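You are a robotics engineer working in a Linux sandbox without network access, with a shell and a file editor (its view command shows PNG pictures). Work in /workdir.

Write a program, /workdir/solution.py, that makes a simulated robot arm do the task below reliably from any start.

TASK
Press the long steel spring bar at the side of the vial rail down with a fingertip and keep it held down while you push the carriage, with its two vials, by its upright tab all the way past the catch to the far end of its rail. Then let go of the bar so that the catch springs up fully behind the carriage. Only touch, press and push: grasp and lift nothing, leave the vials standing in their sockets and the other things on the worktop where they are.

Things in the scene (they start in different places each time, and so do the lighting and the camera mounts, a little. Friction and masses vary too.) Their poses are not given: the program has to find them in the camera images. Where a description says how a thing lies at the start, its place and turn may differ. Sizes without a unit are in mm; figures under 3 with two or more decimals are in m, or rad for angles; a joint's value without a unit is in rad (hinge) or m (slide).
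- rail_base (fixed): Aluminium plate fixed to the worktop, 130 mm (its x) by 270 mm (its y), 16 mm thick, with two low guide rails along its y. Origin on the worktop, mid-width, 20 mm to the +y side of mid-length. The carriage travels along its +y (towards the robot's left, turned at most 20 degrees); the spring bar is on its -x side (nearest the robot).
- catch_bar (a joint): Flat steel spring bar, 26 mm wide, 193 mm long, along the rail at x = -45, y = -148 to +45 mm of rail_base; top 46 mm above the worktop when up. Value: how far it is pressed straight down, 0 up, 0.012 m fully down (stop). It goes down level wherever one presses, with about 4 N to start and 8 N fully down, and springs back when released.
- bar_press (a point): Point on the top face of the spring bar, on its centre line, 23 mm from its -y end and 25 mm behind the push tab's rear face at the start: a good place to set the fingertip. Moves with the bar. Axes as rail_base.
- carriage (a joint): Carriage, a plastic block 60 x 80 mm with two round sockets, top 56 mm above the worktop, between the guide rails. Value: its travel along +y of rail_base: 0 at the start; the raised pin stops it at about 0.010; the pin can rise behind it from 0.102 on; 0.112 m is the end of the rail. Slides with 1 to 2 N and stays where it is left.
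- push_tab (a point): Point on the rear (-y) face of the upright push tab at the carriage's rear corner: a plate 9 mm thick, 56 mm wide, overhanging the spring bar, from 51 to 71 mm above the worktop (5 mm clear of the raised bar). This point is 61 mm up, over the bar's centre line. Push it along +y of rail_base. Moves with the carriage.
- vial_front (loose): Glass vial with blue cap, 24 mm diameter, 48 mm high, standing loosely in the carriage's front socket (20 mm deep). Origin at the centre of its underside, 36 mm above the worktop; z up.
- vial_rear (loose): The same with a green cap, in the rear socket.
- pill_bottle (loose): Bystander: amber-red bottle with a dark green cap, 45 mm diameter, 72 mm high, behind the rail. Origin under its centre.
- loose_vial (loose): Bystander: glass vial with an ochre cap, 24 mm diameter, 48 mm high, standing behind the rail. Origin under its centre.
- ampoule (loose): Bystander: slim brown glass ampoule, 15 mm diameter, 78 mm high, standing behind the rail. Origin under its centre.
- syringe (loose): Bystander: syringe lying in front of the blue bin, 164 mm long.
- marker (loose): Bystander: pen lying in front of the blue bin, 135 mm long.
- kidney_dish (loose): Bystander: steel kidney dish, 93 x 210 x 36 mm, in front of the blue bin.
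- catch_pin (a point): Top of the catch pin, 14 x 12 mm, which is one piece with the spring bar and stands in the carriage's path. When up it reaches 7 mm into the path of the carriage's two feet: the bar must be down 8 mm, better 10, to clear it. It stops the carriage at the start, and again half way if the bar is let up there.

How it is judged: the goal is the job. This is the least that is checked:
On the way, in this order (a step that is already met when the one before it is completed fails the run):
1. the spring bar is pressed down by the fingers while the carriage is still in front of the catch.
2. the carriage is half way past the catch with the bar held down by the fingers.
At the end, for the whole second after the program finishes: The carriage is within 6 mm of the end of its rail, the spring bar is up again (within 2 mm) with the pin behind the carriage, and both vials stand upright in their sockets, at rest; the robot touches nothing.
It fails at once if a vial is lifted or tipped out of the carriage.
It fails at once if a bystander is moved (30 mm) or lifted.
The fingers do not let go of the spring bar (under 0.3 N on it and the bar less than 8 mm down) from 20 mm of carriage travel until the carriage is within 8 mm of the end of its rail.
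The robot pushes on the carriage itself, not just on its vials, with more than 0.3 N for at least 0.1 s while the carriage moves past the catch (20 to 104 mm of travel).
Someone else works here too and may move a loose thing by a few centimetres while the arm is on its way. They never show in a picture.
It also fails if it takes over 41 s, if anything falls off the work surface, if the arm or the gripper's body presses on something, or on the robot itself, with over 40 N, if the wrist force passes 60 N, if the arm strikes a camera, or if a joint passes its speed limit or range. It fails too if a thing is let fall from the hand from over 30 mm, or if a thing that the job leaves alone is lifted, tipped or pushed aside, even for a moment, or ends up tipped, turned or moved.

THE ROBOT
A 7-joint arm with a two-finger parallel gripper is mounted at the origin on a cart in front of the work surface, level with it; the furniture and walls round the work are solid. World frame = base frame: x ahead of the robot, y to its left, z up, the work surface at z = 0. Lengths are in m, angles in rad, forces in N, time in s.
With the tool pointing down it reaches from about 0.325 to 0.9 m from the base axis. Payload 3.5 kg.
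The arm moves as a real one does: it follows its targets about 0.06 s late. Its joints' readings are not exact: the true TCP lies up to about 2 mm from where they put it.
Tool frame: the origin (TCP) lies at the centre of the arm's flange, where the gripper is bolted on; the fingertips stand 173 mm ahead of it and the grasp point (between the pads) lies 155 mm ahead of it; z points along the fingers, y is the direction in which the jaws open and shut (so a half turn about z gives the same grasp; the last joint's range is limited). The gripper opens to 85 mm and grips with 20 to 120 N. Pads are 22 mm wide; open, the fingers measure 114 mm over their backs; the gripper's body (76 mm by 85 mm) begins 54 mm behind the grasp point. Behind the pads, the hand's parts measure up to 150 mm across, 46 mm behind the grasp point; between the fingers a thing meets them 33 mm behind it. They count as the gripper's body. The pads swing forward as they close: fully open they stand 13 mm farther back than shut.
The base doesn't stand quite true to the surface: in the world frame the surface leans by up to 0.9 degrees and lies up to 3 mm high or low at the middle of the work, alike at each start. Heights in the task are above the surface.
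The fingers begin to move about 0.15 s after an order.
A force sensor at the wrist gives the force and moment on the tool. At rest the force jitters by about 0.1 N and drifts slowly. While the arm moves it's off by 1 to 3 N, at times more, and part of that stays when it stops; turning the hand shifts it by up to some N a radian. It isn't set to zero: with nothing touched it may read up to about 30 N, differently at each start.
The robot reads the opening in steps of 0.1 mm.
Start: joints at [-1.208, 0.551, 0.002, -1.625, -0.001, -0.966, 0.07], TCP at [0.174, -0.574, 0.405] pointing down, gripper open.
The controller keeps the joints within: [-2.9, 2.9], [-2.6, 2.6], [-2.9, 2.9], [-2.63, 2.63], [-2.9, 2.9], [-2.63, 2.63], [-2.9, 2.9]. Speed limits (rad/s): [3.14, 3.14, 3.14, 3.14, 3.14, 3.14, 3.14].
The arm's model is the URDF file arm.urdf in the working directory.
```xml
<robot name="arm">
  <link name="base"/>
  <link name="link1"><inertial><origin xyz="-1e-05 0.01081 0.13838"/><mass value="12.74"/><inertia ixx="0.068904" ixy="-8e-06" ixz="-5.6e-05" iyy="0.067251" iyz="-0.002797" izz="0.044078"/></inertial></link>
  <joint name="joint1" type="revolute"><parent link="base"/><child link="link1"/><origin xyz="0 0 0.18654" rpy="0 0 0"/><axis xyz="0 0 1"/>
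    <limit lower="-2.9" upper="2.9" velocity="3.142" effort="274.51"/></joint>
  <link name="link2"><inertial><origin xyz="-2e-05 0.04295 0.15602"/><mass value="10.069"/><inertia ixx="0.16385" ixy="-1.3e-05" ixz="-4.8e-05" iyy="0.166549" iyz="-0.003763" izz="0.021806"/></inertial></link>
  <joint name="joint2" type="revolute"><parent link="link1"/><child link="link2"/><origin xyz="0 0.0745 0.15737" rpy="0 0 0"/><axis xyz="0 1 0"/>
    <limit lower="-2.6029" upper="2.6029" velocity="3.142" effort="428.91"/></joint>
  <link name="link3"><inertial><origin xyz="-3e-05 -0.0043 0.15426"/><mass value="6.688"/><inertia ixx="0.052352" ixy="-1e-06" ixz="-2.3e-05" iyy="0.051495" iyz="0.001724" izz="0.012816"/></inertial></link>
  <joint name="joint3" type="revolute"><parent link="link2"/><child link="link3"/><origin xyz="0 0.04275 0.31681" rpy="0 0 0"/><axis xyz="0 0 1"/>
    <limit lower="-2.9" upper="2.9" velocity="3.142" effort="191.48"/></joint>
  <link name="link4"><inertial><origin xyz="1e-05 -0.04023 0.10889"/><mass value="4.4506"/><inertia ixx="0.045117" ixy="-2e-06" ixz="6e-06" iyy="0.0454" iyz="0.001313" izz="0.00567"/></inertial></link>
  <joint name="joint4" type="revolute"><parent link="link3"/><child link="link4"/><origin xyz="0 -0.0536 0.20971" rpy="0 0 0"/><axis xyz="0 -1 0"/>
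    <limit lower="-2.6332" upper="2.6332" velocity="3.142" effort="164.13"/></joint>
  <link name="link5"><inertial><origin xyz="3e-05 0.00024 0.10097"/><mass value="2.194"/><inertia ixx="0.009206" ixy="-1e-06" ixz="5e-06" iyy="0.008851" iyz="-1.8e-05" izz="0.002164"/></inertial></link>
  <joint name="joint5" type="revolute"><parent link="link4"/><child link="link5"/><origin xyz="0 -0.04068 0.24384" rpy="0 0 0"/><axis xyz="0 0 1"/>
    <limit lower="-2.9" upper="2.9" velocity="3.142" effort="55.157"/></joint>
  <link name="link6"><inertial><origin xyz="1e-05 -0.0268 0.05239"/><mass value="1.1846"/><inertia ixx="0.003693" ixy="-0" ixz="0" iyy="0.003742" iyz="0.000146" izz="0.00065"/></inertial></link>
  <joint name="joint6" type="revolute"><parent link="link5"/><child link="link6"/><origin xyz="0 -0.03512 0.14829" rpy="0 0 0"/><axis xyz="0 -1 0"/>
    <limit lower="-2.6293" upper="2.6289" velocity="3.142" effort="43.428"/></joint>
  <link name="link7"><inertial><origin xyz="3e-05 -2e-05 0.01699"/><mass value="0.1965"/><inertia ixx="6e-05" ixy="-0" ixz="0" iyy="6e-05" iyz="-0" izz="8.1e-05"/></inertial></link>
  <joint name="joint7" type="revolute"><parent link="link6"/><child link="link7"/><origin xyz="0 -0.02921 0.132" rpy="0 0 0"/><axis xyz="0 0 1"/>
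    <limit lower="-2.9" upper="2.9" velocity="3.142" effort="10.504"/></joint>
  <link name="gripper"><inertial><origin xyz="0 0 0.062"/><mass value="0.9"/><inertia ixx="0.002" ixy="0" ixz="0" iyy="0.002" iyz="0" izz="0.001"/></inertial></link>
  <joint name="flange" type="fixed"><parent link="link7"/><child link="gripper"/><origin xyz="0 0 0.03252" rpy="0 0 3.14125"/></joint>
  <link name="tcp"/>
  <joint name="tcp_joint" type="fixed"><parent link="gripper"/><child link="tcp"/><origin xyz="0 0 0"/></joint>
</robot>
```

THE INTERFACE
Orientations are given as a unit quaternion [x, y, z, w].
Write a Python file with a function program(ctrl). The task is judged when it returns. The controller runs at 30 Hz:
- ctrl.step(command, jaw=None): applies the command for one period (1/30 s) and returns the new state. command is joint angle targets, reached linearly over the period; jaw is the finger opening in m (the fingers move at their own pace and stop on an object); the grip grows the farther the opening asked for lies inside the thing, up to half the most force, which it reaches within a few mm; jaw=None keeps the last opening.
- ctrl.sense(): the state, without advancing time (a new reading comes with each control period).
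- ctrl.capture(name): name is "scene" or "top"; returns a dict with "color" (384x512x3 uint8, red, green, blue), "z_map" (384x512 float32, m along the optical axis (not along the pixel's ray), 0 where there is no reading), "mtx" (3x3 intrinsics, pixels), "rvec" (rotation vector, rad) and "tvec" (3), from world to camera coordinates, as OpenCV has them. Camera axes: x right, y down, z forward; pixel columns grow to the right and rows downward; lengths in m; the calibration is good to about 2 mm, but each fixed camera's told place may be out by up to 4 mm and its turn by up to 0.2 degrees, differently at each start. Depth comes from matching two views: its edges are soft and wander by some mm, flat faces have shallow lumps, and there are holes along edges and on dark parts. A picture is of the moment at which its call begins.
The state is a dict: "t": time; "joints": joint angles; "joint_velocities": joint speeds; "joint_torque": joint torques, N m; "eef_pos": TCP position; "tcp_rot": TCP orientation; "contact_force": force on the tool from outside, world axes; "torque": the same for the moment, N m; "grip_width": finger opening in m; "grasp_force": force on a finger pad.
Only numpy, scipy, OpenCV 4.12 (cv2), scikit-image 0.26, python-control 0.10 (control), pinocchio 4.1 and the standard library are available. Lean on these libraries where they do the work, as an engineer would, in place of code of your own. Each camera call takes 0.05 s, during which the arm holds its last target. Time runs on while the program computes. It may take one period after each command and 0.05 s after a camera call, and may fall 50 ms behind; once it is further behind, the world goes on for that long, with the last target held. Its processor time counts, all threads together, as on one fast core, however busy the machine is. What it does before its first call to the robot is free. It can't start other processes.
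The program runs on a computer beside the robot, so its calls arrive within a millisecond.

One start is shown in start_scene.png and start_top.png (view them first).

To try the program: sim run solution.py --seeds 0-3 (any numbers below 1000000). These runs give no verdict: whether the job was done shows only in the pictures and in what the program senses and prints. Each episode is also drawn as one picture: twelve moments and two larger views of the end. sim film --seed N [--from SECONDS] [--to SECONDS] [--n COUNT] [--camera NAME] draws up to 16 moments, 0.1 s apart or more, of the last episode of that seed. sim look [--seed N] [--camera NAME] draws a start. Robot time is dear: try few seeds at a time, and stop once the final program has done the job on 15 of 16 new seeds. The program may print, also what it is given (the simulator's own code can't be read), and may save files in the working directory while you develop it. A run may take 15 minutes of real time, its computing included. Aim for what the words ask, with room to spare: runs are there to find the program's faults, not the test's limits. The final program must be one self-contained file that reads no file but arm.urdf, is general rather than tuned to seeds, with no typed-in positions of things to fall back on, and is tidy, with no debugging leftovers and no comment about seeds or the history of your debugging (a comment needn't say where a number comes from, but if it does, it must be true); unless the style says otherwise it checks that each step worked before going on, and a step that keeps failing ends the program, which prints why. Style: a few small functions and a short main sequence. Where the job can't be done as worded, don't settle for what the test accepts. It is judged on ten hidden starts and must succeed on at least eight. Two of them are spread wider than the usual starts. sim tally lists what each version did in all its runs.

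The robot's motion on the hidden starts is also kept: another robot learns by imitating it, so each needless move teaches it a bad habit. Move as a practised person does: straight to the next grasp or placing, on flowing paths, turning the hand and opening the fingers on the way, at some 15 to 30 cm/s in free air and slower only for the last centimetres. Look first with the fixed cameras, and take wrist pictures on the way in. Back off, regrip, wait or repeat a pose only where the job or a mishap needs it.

View /workdir/start_scene.png

View /workdir/start_top.png

```bash
cd /workdir; ls -la; sim --help; cat arm.urdf | head -5; nproc
```

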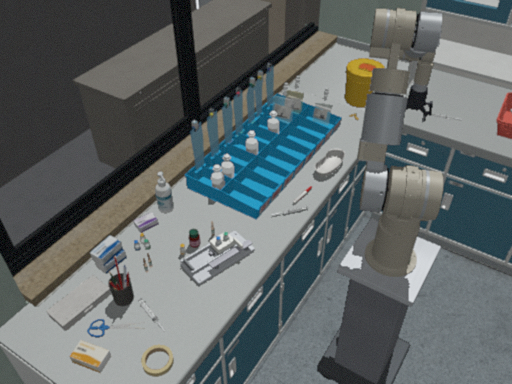

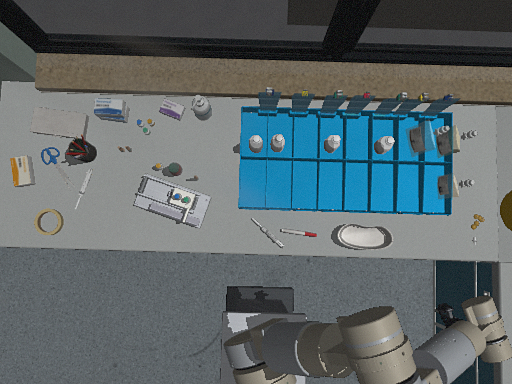

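```text
total 700
drwxr-xr-x  3 agent agent   4096 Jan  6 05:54 .
drwxr-xr-x 23 root  root    4096 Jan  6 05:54 ..
-rw-r--r--  1 agent agent   3485 Jan  1  1970 arm.urdf
drwxr-xr-x  2 agent agent   4096 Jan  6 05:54 pics
-rw-r--r--  1 agent agent 344524 Jan  1  1970 start_scene.png
-rw-r--r--  1 agent agent 350488 Jan  1  1970 start_top.png
usage: sim [-h] {run,look,film,tally} ...

positional arguments:
  {run,look,film,tally}

options:
  -h, --help            show this help message and exit
<robot name="arm">
  <link name="base"/>
  <link name="link1"><inertial><origin xyz="-1e-05 0.01081 0.13838"/><mass value="12.74"/><inertia ixx="0.068904" ixy="-8e-06" ixz="-5.6e-05" iyy="0.067251" iyz="-0.002797" izz="0.044078"/></inertial></link>
  <joint name="joint1" type="revolute"><parent link="base"/><child link="link1"/><origin xyz="0 0 0.18654" rpy="0 0 0"/><axis xyz="0 0 1"/>
    <limit lower="-2.9" upper="2.9" velocity="3.142" effort="274.51"/></joint>
4
```

```bash
cd /workdir; sim run --help; sim look --help; sim film --help; ls pics; mkdir -p dev
cat > dev/cap.py <<'E'
import numpy as np, pickle, time, os
def program(ctrl):
    s=ctrl.sense()
    d={'s':s}
    for n in ['top','scene']:
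        d[n]=[ctrl.capture(n) for i in range(3)]
    k=len([f for f in os.listdir('/workdir/dev') if f.startswith('cap_')])
    pickle.dump(d,open('/workdir/dev/cap_%d_%d.pkl'%(k,os.getpid()),'wb'))
    print(k,s)
    for n in ['top','scene']: print({a:d[n][0][a] for a in ['mtx','rvec','tvec']})
E
sim run dev/cap.py --seeds 0-3; ls dev pics
```

```text
usage: sim run [-h] [--seeds SEEDS] [--film] program

positional arguments:
  program

options:
  -h, --help     show this help message and exit
  --seeds SEEDS
  --film
usage: sim look [-h] [--seed SEED] [--camera CAMERA]

options:
  -h, --help       show this help message and exit
  --seed SEED
  --camera CAMERA
usage: sim film [-h] [--seed SEED] [--from START] [--to STOP] [--n N]
                [--camera CAMERA]

options:
  -h, --help       show this help message and exit
  --seed SEED
  --from START
  --to STOP
  --n N
  --camera CAMERA
seed 0: ran (1.6 s)
  peaks (forces smoothed over 0.04 s; joint_speed as a share of its limit): {'wrist_N': 0.18, 'joint_speed': 0.0}
  printed:
    1 {'t': 0.0, 'joints': array([-1.20831759e+00,  5.51420641e-01,  3.15289824e-03, -1.63006444e+00,
            2.27980114e-05, -9.65560185e-01,  7.03038093e-02]), 'joint_velocities': array([-2.81251571e-03, -4.37010233e-04, -2.21440278e-03, -6.42735641e-04,
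            4.54454851e-04,  1.89367782e-03,  2.99778987e-05]), 'joint_torque': array([ 4.46059709e-01, -6.90886204e+01, -5.33417228e+00,  1.71967786e+01,
           -1.17133148e+00, -2.69058153e-02,  1.94882940e-02]), 'eef_pos': array([ 0.17429513, -0.57198588,  0.40275046]), 'tcp_rot': array([ 0.80340534, -0.59542568, -0.00184831, -0.00216981]), 'contact_force': array([  7.78734395,  15.08799125, -25.28008509]), 'torque': array([ 0.50502914, -0.02221452,  0.13972765]), 'grasp_force': 0.0, 'grip_width': 0.085422}
    {'mtx': array([[464.34590047,   0.        , 251.33157313],
           [  0.        , 464.34590047, 194.67304769],
           [  0.        ,   0.        ,   1.        ]]), 'rvec': array([ 2.18833617, -2.17954451,  0.07601623]), 'tvec': array([0.08171818, 0.58973272, 1.73615254])}
    {'mtx': array([[507.28125157,   0.        , 253.43996214],
           [  0.        , 507.28125157, 194.46081975],
           [  0.        ,   0.        ,   1.        ]]), 'rvec': array([ 0.71908714, -2.61632862,  1.09895162]), 'tvec': array([0.5018902 , 0.20408065, 1.99124565])}
seed 1: ran (1.6 s)
  peaks (forces smoothed over 0.04 s; joint_speed as a share of its limit): {'wrist_N': 0.18, 'joint_speed': 0.0}
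  printed:
    3 {'t': 0.0, 'joints': array([-1.20831549e+00,  5.51422572e-01,  3.14996034e-03, -1.63006653e+00,
            2.33931131e-05, -9.65554613e-01,  7.02996454e-02]), 'joint_velocities': array([-2.66961717e-03, -7.40990963e-05, -3.50013742e-04,  2.02645135e-04,
            5.77119924e-04,  1.15192282e-03,  3.09942192e-04]), 'joint_torque': array([ 4.48888090e-01, -6.90675745e+01, -5.32405477e+00,  1.72218313e+01,
           -1.15258411e+00, -1.88227384e-02,  1.91587728e-02]), 'eef_pos': array([ 0.17429503, -0.57198579,  0.40274884]), 'tcp_rot': array([ 0.80340636, -0.59542431, -0.00184794, -0.00216896]), 'contact_force': array([  2.28020259, -14.29775336,  -6.51648959]), 'torque': array([ 0.03928043, -0.02226494,  0.04037144]), 'grasp_force': 0.0, 'grip_width': 0.085422}
    {'mtx': array([[464.34590047,   0.        , 251.33157313],
           [  0.        , 464.34590047, 194.67304769],
           [  0.        ,   0.        ,   1.        ]]), 'rvec': array([ 2.17434706, -2.21668932,  0.05947476]), 'tvec': array([0.07574742, 0.55675378, 1.74436285])}
    {'mtx': array([[507.28125157,   0.        , 253.43996214],
           [  0.        , 507.28125157, 194.46081975],
           [  0.        ,   0.        ,   1.        ]]), 'rvec': array([ 0.77519044, -2.60000203,  1.09787822]), 'tvec': array([0.54873785, 0.22057262, 1.99092242])}
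seed 2: ran (1.6 s)
  peaks (forces smoothed over 0.04 s; joint_speed as a share of its limit): {'wrist_N': 0.18, 'joint_speed': 0.0}
  printed:
    2 {'t': 0.0, 'joints': array([-1.20831265e+00,  5.51422644e-01,  3.15131525e-03, -1.63006463e+00,
            2.11011326e-05, -9.65552922e-01,  7.03010494e-02]), 'joint_velocities': array([-1.22614639e-03,  3.15794500e-04, -8.19475261e-04, -1.35514993e-03,
            4.56486926e-04,  6.53306899e-04,  7.87222226e-06]), 'joint_torque': array([ 4.45680034e-01, -6.90868922e+01, -5.35550945e+00,  1.71965490e+01,
           -1.16556575e+00, -2.54774641e-02, -3.27610903e-03]), 'eef_pos': array([ 0.17429743, -0.57198638,  0.40274941]), 'tcp_rot': array([ 0.80340752, -0.59542274, -0.00184678, -0.00216751]), 'contact_force': array([ -0.58116033,  -5.51909792, -21.67178048]), 'torque': array([ 0.11029738, -0.32452322,  0.07791545]), 'grasp_force': 0.0, 'grip_width': 0.085422}
    {'mtx': array([[464.34590047,   0.        , 251.33157313],
           [  0.        , 464.34590047, 194.67304769],
           [  0.        ,   0.        ,   1.        ]]), 'rvec': array([ 2.15086982, -2.21507588,  0.06812402]), 'tvec': array([0.0887801 , 0.57123954, 1.7622203 ])}
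    {'mtx': array([[507.28125157,   0.        , 253.43996214],
           [  0.        , 507.28125157, 194.46081975],
           [  0.        ,   0.        ,   1.        ]]), 'rvec': array([ 0.77570746, -2.60569046,  1.10082004]), 'tvec': array([0.50948104, 0.22747681, 1.99417807])}
seed 3: ran (1.6 s)
  peaks (forces smoothed over 0.04 s; joint_speed as a share of its limit): {'wrist_N': 0.18, 'joint_speed': 0.0}
  printed:
    0 {'t': 0.0, 'joints': array([-1.20831470e+00,  5.51422265e-01,  3.14921114e-03, -1.63006487e+00,
            2.62284353e-05, -9.65555723e-01,  7.03017136e-02]), 'joint_velocities': array([-1.73623472e-03,  5.08657841e-04, -1.59794277e-03, -1.12762548e-03,
           -1.69503384e-05, -1.84417441e-04, -1.19563028e-04]), 'joint_torque': array([ 4.67047047e-01, -6.90779049e+01, -5.34452165e+00,  1.71773288e+01,
           -1.16611290e+00, -1.32619307e-02,  2.35511295e-02]), 'eef_pos': array([ 0.17429559, -0.57198587,  0.40274947]), 'tcp_rot': array([ 0.80340531, -0.59542573, -0.00184706, -0.00216954]), 'contact_force': array([ 7.09544818, -0.07135193,  0.57898466]), 'torque': array([-0.00880679, -0.09566819,  0.05135159]), 'grasp_force': 0.0, 'grip_width': 0.085422}
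    {'mtx': array([[464.34590047,   0.        , 251.33157313],
           [  0.        , 464.34590047, 194.67304769],
           [  0.        ,   0.        ,   1.        ]]), 'rvec': array([ 2.1748673 , -2.20294007,  0.05732882]), 'tvec': array([0.07881089, 0.5689461 , 1.76244015])}
    {'mtx': array([[507.28125157,   0.        , 253.43996214],
           [  0.        , 507.28125157, 194.46081975],
           [  0.        ,   0.        ,   1.        ]]), 'rvec': array([ 0.80433482, -2.60126093,  1.10893042]), 'tvec': array([0.51906594, 0.24270512, 1.99958963])}
4 run
dev:
cap.py
cap_0_926.pkl
cap_1_921.pkl
cap_2_924.pkl
cap_3_923.pkl

pics:
```

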